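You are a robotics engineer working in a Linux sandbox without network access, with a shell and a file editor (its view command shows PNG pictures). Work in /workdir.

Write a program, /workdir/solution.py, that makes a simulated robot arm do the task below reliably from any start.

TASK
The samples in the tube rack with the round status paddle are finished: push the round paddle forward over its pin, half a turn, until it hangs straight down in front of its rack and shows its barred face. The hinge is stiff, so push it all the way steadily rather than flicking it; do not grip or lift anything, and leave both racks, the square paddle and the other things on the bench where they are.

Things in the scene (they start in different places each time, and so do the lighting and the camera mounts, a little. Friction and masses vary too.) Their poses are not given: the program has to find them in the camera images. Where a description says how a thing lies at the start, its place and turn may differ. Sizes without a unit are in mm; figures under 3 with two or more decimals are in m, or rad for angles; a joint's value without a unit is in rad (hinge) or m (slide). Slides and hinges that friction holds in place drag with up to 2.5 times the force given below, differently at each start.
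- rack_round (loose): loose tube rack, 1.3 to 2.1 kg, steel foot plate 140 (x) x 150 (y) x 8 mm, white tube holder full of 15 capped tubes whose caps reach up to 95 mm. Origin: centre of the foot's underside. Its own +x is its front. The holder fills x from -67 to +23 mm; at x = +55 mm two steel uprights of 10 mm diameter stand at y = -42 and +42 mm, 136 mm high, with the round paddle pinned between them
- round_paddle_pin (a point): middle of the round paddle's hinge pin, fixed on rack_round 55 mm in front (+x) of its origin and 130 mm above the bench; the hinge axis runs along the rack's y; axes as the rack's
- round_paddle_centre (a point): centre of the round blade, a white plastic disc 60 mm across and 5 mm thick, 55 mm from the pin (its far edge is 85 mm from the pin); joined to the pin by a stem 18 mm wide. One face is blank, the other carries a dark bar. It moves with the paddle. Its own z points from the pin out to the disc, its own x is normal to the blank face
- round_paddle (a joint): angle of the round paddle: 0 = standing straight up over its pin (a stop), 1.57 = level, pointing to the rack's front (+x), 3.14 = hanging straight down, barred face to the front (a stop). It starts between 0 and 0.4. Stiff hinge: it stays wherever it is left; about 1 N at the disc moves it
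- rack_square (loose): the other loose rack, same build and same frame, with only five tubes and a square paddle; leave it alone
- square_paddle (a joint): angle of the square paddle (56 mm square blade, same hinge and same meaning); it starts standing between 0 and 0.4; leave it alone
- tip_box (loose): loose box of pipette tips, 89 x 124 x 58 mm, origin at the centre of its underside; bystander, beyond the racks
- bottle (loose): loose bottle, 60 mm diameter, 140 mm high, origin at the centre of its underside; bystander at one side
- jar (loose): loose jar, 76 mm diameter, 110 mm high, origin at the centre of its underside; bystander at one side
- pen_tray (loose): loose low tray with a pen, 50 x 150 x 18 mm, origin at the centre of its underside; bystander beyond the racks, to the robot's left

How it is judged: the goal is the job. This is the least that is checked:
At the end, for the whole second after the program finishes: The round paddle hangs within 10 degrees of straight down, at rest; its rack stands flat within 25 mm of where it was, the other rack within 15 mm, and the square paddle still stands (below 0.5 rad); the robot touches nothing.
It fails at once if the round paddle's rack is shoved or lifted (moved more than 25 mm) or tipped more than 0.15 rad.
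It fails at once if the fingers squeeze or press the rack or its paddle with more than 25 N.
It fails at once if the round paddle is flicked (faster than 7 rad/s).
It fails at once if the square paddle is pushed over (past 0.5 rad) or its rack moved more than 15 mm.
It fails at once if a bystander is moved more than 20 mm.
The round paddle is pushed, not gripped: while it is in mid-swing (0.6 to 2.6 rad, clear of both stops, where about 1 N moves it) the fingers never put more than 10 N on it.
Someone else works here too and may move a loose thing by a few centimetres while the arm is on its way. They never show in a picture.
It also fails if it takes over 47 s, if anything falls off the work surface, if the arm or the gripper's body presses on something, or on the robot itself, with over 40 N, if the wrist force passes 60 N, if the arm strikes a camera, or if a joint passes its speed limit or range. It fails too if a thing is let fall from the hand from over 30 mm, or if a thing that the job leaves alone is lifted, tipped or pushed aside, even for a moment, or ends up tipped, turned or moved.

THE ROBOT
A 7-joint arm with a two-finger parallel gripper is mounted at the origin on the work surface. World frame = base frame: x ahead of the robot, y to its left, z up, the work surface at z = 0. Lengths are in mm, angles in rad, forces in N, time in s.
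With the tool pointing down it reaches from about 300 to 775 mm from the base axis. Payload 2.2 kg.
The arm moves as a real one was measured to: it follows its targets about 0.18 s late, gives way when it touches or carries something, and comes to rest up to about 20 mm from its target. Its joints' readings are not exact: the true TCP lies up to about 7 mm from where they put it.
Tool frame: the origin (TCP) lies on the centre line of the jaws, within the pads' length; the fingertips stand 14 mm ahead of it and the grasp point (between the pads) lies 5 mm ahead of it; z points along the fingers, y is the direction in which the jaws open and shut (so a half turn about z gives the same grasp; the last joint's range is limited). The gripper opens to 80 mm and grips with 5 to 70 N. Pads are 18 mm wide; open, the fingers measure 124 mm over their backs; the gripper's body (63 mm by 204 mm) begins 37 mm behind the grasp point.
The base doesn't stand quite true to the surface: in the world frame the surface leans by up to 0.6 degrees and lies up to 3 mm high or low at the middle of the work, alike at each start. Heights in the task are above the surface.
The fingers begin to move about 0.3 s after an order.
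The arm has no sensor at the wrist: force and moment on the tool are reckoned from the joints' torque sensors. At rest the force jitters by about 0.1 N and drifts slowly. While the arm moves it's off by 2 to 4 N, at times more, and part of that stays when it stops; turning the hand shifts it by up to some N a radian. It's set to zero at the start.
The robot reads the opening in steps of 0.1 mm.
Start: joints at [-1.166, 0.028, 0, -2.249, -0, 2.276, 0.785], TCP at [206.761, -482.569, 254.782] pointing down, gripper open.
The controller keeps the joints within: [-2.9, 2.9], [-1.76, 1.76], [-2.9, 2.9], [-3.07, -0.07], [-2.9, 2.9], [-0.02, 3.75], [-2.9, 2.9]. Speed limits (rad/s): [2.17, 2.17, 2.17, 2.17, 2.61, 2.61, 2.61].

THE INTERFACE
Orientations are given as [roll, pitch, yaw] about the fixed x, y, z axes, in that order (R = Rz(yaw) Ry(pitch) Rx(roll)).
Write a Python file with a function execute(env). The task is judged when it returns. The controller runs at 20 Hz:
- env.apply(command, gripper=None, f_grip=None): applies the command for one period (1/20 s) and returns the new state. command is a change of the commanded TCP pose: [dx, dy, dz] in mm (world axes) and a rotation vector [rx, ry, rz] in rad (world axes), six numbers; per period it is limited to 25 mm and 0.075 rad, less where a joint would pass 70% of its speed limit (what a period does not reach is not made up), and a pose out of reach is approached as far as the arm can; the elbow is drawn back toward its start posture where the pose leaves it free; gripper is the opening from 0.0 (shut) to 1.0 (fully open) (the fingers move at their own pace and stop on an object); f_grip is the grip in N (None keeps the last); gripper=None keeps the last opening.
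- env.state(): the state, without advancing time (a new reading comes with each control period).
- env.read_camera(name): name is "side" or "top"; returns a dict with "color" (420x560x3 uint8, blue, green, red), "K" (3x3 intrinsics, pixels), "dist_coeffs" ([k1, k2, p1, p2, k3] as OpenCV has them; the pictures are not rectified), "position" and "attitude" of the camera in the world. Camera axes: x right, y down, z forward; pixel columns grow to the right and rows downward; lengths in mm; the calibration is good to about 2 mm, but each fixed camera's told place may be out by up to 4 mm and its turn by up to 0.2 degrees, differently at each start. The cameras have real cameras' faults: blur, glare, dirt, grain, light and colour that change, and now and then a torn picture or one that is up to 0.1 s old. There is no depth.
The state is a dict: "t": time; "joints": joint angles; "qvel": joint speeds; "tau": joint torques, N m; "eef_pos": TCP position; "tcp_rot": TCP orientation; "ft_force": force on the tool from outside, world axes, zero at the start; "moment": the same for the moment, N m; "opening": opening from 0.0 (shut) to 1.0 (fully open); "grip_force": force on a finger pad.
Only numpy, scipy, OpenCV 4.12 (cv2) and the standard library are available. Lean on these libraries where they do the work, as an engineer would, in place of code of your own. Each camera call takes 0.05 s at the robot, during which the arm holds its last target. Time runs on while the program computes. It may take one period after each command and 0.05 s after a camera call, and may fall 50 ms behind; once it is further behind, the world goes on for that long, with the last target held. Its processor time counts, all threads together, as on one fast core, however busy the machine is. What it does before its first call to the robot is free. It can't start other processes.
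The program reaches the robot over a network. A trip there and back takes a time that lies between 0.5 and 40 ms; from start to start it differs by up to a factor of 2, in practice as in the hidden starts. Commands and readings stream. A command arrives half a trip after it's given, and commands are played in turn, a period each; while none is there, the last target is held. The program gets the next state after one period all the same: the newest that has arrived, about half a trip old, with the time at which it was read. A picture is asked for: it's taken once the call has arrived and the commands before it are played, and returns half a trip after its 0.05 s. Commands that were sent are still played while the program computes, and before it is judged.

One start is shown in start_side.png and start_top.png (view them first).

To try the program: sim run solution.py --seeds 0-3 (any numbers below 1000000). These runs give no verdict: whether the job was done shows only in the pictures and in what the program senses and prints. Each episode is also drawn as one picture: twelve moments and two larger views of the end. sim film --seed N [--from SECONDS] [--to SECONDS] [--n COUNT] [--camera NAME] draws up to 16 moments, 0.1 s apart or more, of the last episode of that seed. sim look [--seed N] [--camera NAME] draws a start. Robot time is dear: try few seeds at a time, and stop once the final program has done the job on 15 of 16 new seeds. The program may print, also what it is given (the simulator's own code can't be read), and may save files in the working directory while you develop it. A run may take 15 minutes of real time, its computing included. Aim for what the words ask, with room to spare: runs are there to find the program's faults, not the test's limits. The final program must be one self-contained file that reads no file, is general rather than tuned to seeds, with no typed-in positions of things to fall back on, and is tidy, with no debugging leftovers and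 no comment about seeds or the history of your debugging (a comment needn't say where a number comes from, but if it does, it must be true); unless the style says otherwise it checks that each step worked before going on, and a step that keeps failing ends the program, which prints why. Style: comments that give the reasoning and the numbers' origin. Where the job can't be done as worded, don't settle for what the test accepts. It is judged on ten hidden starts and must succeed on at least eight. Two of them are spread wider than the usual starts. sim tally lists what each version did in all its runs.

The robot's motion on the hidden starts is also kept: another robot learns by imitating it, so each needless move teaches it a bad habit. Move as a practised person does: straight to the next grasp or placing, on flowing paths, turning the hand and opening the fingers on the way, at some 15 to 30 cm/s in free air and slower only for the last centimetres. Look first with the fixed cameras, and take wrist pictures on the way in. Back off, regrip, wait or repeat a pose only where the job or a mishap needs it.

View /workdir/start_side.png

View /workdir/start_top.png

```bash
cd /workdir; ls -la; sim --help; nproc; python3 -c "import cv2,scipy,numpy;print(cv2.__version__,scipy.__version__,numpy.__version__)"
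```

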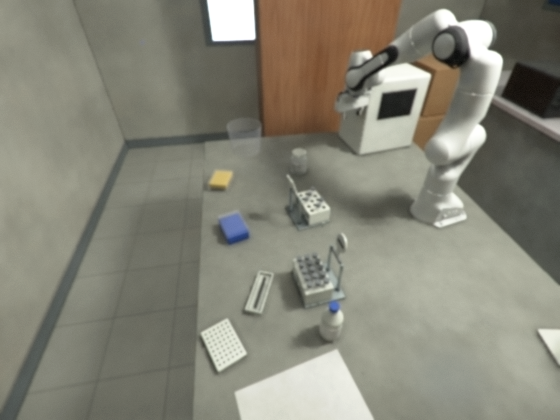

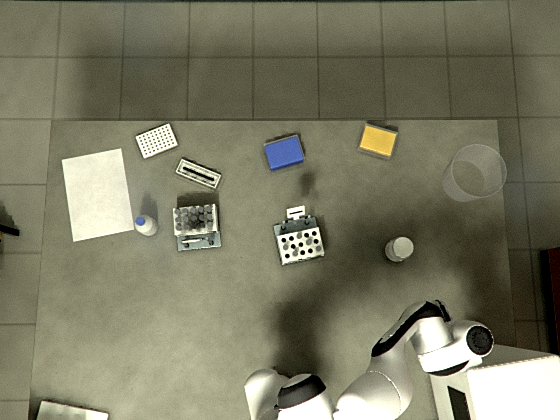

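```text
total 664
drwxr-xr-x  3 agent agent   4096 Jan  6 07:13 .
drwxr-xr-x 23 root  root    4096 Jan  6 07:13 ..
drwxr-xr-x  2 agent agent   4096 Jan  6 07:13 pics
-rw-r--r--  1 agent agent 277531 Jan  1  1970 start_side.png
-rw-r--r--  1 agent agent 385227 Jan  1  1970 start_top.png
usage: sim [-h] {run,look,film,tally} ...

positional arguments:
  {run,look,film,tally}

options:
  -h, --help            show this help message and exit
4
4.12.0 1.16.1 2.3.5
```

```bash
cd /workdir; for c in run look film tally; do sim $c --help; done; sim look --seed 1; ls pics
cat > grab.py <<'E'
import pickle, numpy as np, time, os
def execute(env):
    d={'s':env.state(),'side':[],'top':[]}
    for i in range(4):
        for n in ('side','top'): d[n].append(env.read_camera(n))
    k=len([f for f in os.listdir('data')])
    pickle.dump(d,open('data/g_%d.pkl'%int(time.time()*1000),'wb'))
    print(d['s'])
    for n in ('side','top'): print({k:v for k,v in d[n][0].items() if k!='color'})
E
mkdir -p data; time sim run grab.py --seeds 0-1; ls data pics
```

```text
usage: sim run [-h] [--seeds SEEDS] [--film] program

positional arguments:
  program

options:
  -h, --help     show this help message and exit
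  --seeds SEEDS
  --film
usage: sim look [-h] [--seed SEED] [--camera CAMERA]

options:
  -h, --help       show this help message and exit
  --seed SEED
  --camera CAMERA
usage: sim film [-h] [--seed SEED] [--from START] [--to STOP] [--n N]
                [--camera CAMERA]

options:
  -h, --help       show this help message and exit
  --seed SEED
  --from START
  --to STOP
  --n N
  --camera CAMERA
usage: sim tally [-h] [program]

positional arguments:
  program

options:
  -h, --help  show this help message and exit
picture: /workdir/pics/look_1.png
look_1.png
seed 0: ran (1.91 s)
  peaks (forces smoothed over 0.04 s; joint_speed as a share of its limit): {'wrist_N': 0.09, 'joint_speed': 0.0}
  printed:
    {'t': 0.0, 'joints': array([-1.16610324e+00,  3.17884498e-02,  1.06734153e-04, -2.24894887e+00,
            8.99996529e-09,  2.27632152e+00,  7.85406633e-01]), 'qvel': array([-2.00431580e-03, -6.73396578e-04, -1.80275800e-03, -8.65778504e-05,
            5.64438562e-04,  3.32661643e-03,  4.56798934e-04]), 'tau': array([ -0.1911249 , -29.83606612,  -0.14733265,  21.30683093,
             0.47591208,   2.41869232,   0.0523443 ]), 'eef_pos': array([ 206.60254251, -482.19444333,  252.51270567]), 'tcp_rot': array([-3.1415893 ,  0.00441581, -1.16600617]), 'ft_force': array([0., 0., 0.]), 'moment': array([-0.00202664, -0.0013109 , -0.00304838]), 'grip_force': 0.0, 'opening': 1.0006211180124223}
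    {'K': array([[308.14,   0.  , 287.41],
           [  0.  , 308.14, 203.27],
           [  0.  ,   0.  ,   1.  ]]), 'dist_coeffs': array([0., 0., 0., 0., 0.]), 'position': array([786.78436011, 844.82533544, 864.29810851]), 'attitude': array([-2.27091566, -0.01159182,  2.95176685])}
    {'K': array([[535.85      ,   0.        , 279.5       ],
           [  0.        , 535.85      , 207.28333333],
           [  0.        ,   0.        ,   1.        ]]), 'dist_coeffs': array([0.0297, 0.    , 0.    , 0.    , 0.    ]), 'position': array([ 289.5795403 ,  -17.5161939 , 1814.84525946]), 'attitude': array([-2.95326813,  0.00454794, -1.57666195])}
seed 1: ran (1.87 s)
  peaks (forces smoothed over 0.04 s; joint_speed as a share of its limit): {'wrist_N': 0.09, 'joint_speed': 0.0}
  printed:
    {'t': 0.0, 'joints': array([-1.16609900e+00,  3.17923339e-02,  1.00823574e-04, -2.24895309e+00,
            1.20624591e-06,  2.27633273e+00,  7.85398256e-01]), 'qvel': array([-1.71333288e-03,  6.55958572e-05,  1.99367936e-03,  1.63486284e-03,
            8.14220262e-04,  1.81618790e-03,  1.02688752e-03]), 'tau': array([ -0.1905118 , -29.83150409,  -0.14513952,  21.31226152,
             0.47997588,   2.42044446,   0.05227287]), 'eef_pos': array([ 206.60196531, -482.19505577,  252.50982156]), 'tcp_rot': array([-3.14158854,  0.0044127 , -1.16600024]), 'ft_force': array([0., 0., 0.]), 'moment': array([ 0.00300817, -0.00688256,  0.00203628]), 'grip_force': 0.0, 'opening': 1.0006211180124223}
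    {'K': array([[308.14,   0.  , 287.41],
           [  0.  , 308.14, 203.27],
           [  0.  ,   0.  ,   1.  ]]), 'dist_coeffs': array([0., 0., 0., 0., 0.]), 'position': array([786.22982626, 859.28955462, 878.54775513]), 'attitude': array([-2.27939439,  0.0210191 ,  2.92037238])}
    {'K': array([[535.85      ,   0.        , 279.5       ],
           [  0.        , 535.85      , 207.28333333],
           [  0.        ,   0.        ,   1.        ]]), 'dist_coeffs': array([0.0297, 0.    , 0.    , 0.    , 0.    ]), 'position': array([ 274.4428574 ,   -7.81422206, 1837.47304661]), 'attitude': array([-2.94831724,  0.00991709, -1.59067272])}
2 run
data:
g_1799219613455.pkl
g_1799219614101.pkl

pics:
look_1.png

real	0m4.206s
user	0m0.031s
sys	0m0.004s
```

```bash
cd /workdir; sim run grab.py --seeds 2-19 | grep -c ran; cat > load.py <<'E'
import pickle,glob
def load(): return [pickle.load(open(f,'rb')) for f in sorted(glob.glob('/workdir/data/g_*.pkl'))]
E
python3 -c "
from load import *;import cv2,numpy as np
D=load()
for n in ('top','side'):
  ims=[d[n][0]['color'] for d in D]
  for k in range(2):
    cv2.imwrite(f'pics/m_{n}{k}.png',np.vstack([np.hstack(ims[k*9+i*3:k*9+i*3+3]) for i in range(3)]))
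"
```

View /workdir/pics/m_top0.png

View /workdir/pics/m_side0.png

```text
18
```

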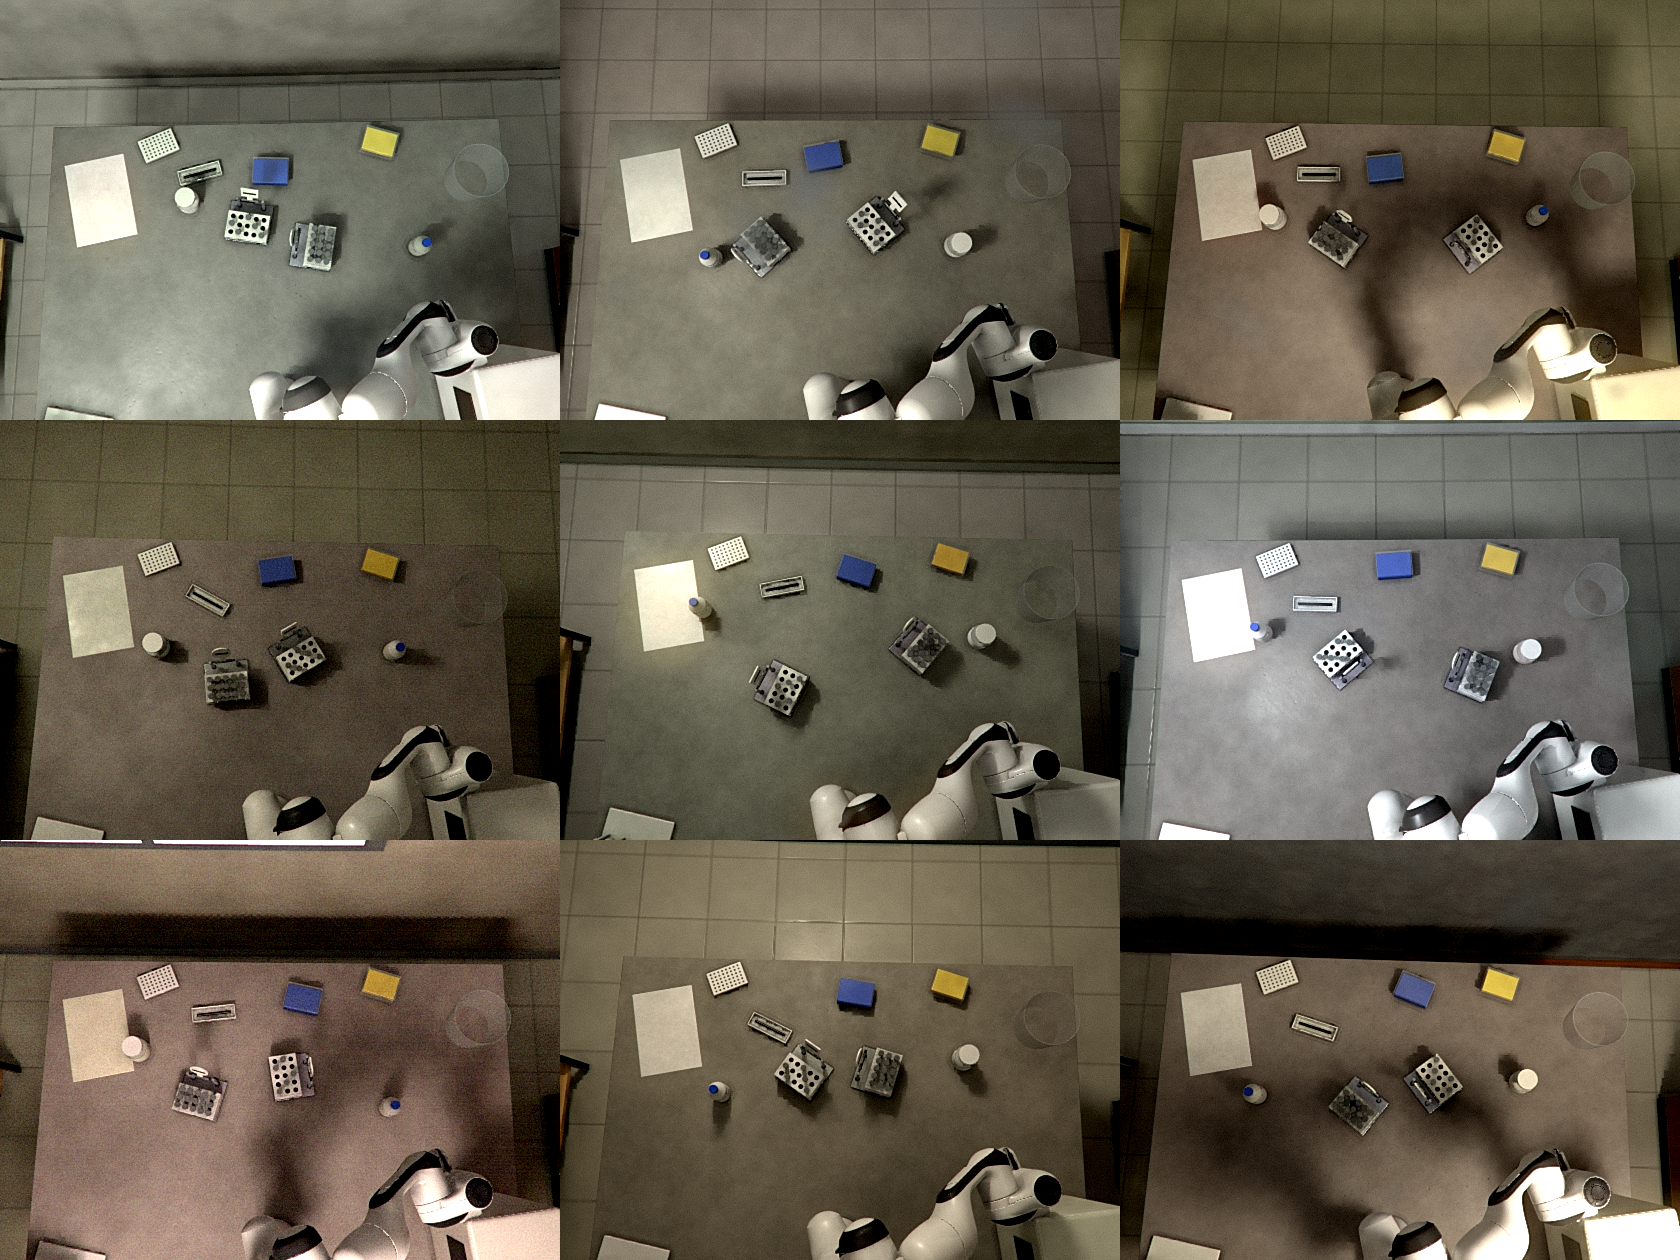

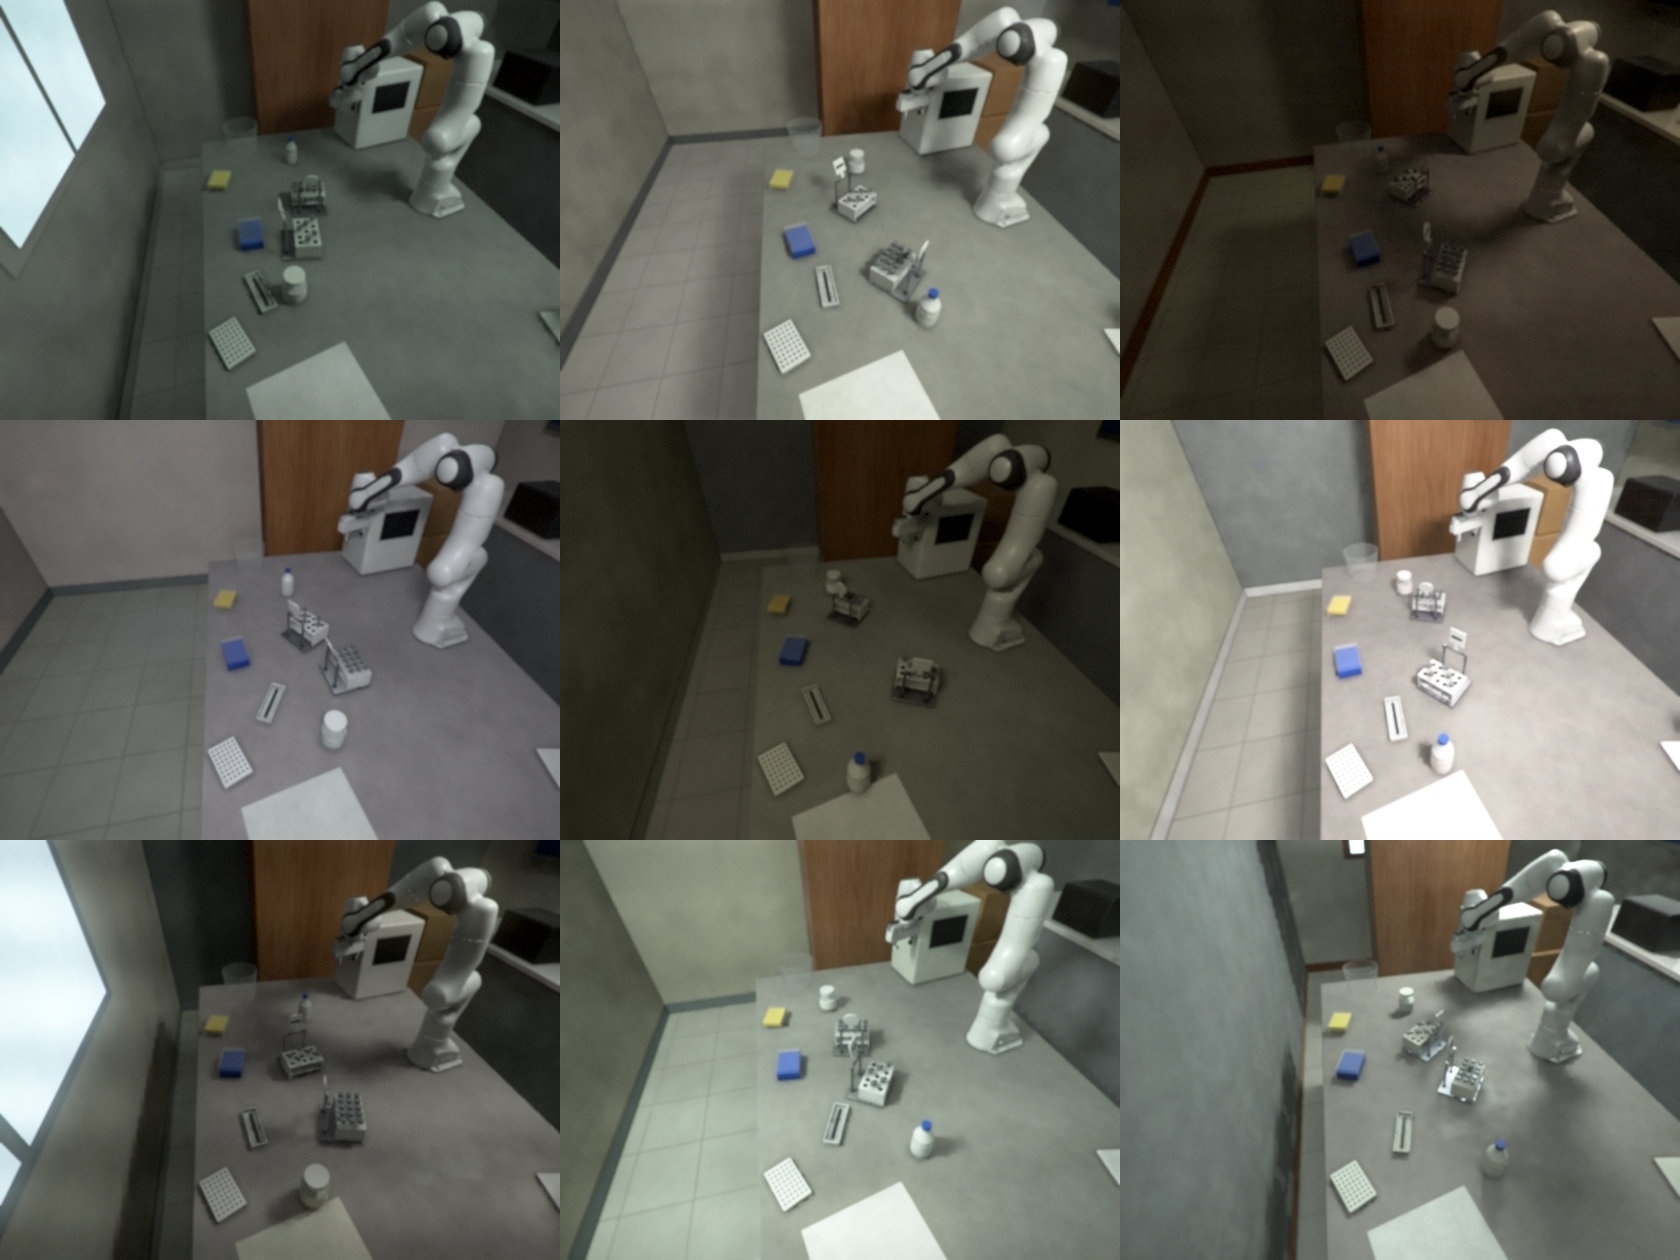

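```bash
cd /workdir; cat > z.py <<'E'
from load import *;import cv2,numpy as np
D=load()
def av(d,n): 
    a=np.mean([x['color'] for x in d[n]],0); return a
def nz(a): return np.clip(255*(a/np.percentile(a,99.7))**0.8,0,255).astype(np.uint8)
cv2.imwrite('pics/z.png',np.vstack([cv2.resize(nz(av(D[i],'top')[175:290,140:400]),None,fx=6,fy=6,interpolation=cv2.INTER_CUBIC) for i in (0,5)]))
cv2.imwrite('pics/z2.png',np.hstack([cv2.resize(nz(av(D[i],'side')[150:310,255:375]),None,fx=6,fy=6,interpolation=cv2.INTER_CUBIC) for i in (1,5,7)]))
E
python3 z.py; sim look --seed 5 --camera foo; sim look --seed 5
```

View /workdir/pics/z.png

View /workdir/pics/z2.png

View /workdir/pics/look_5.png

```text
picture: /workdir/pics/look_3.png
refused: cameras: side, top
```

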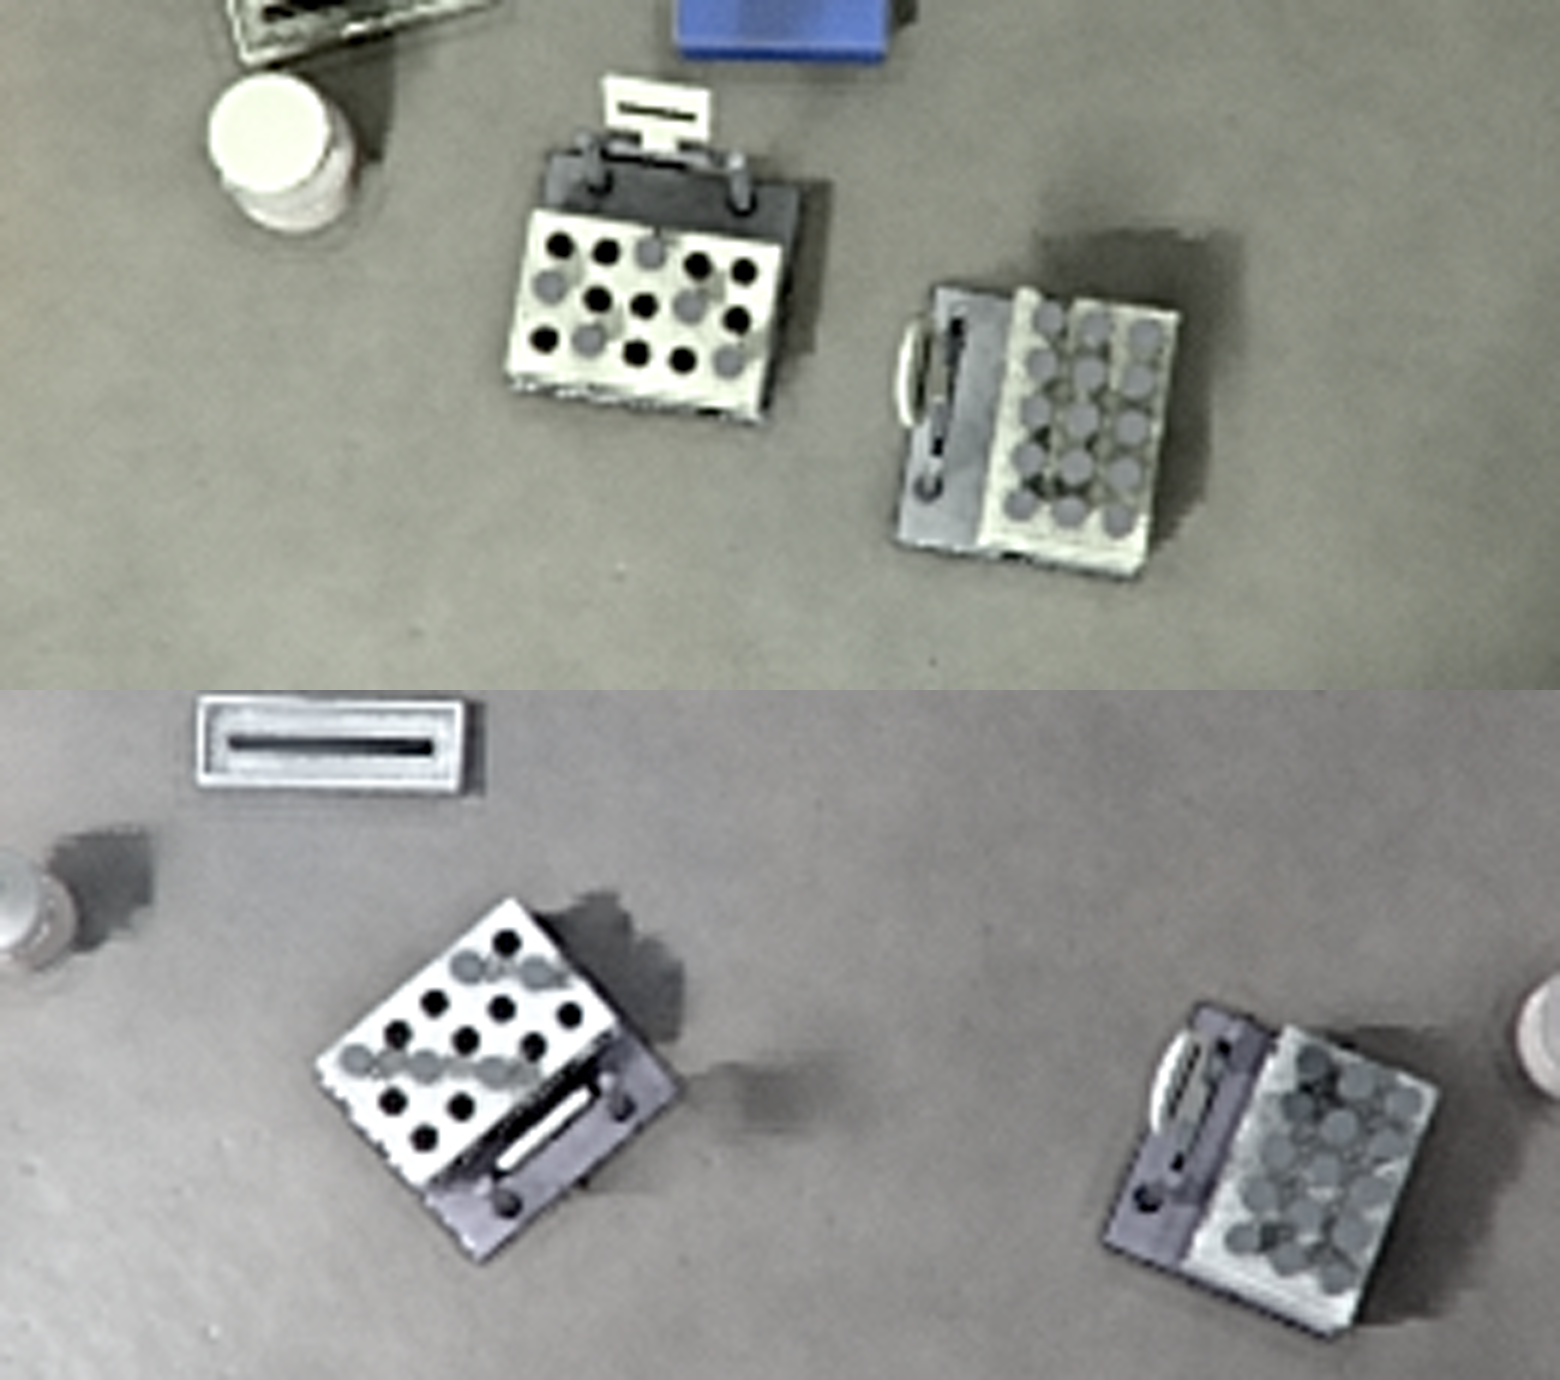

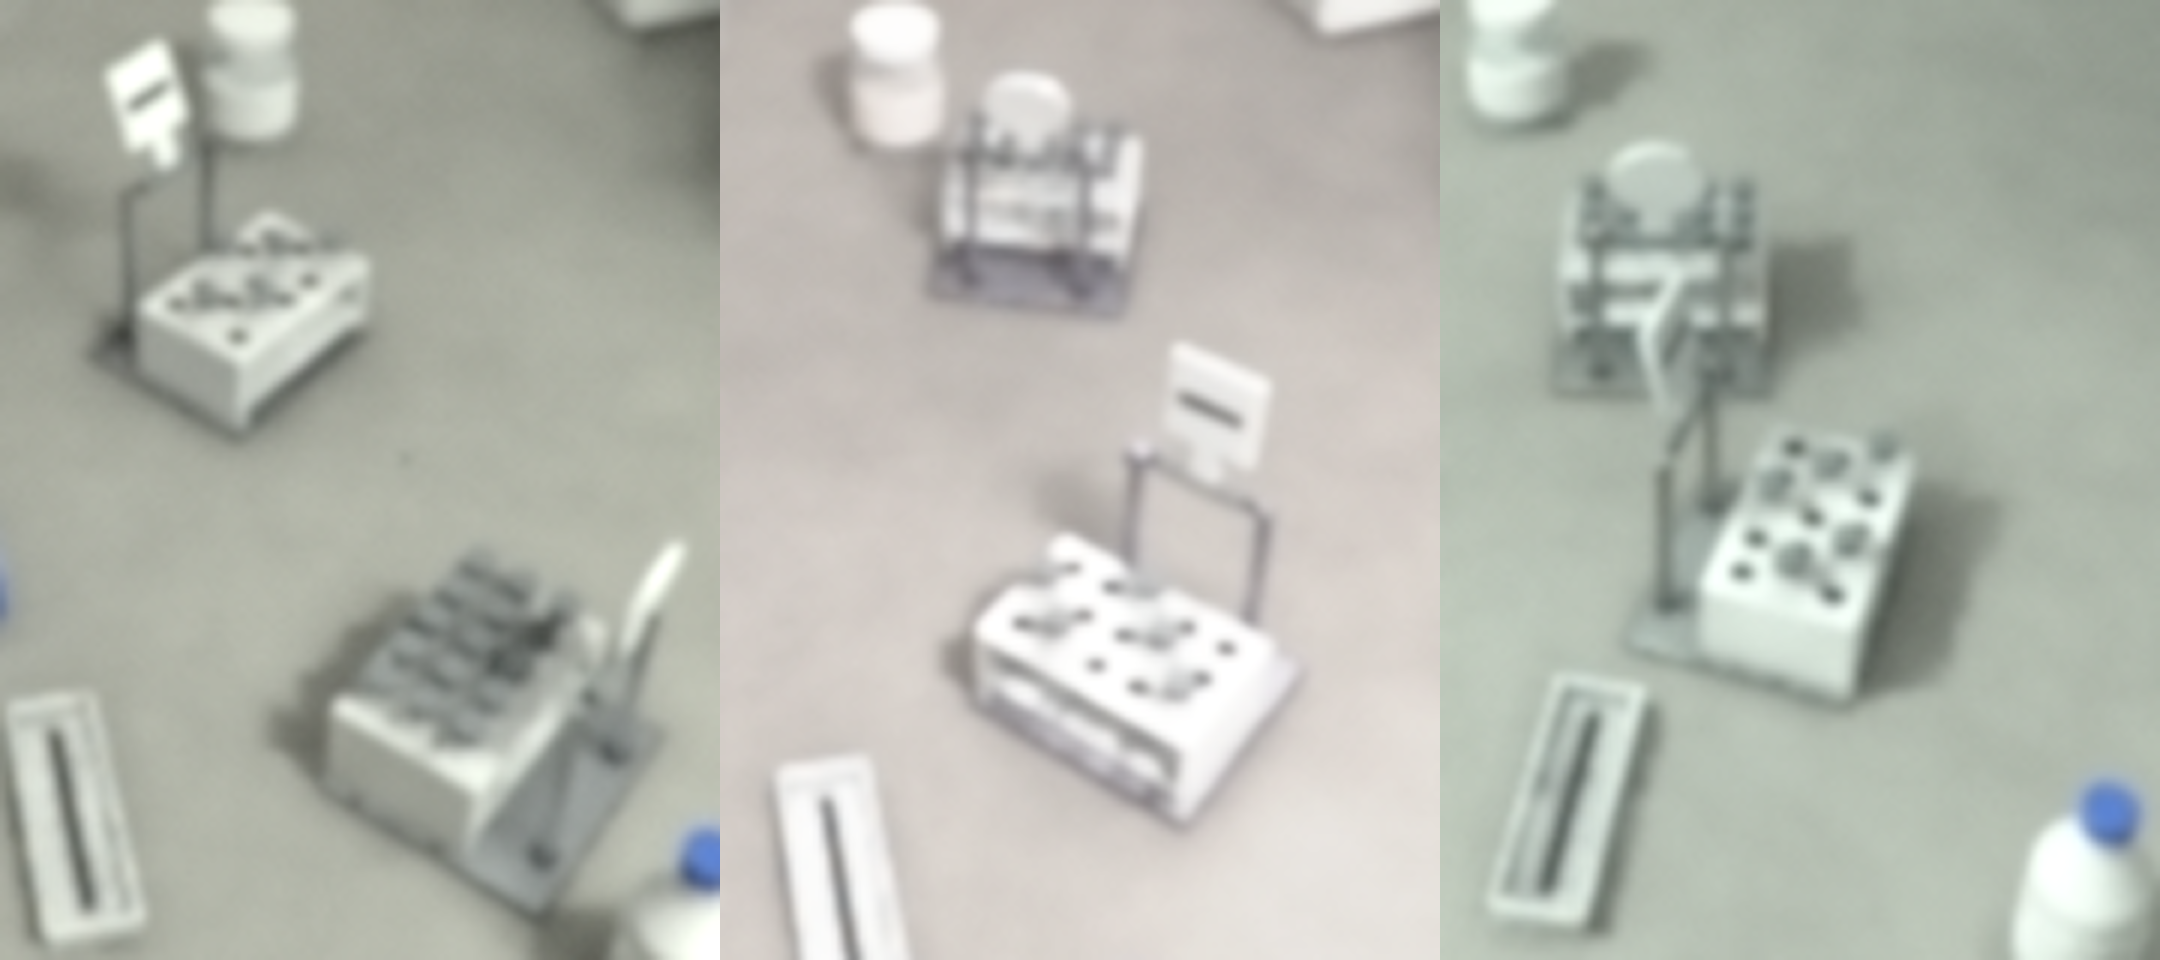

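```text
The path /workdir/pics/look_5.png does not exist. Please provide a valid path.
```

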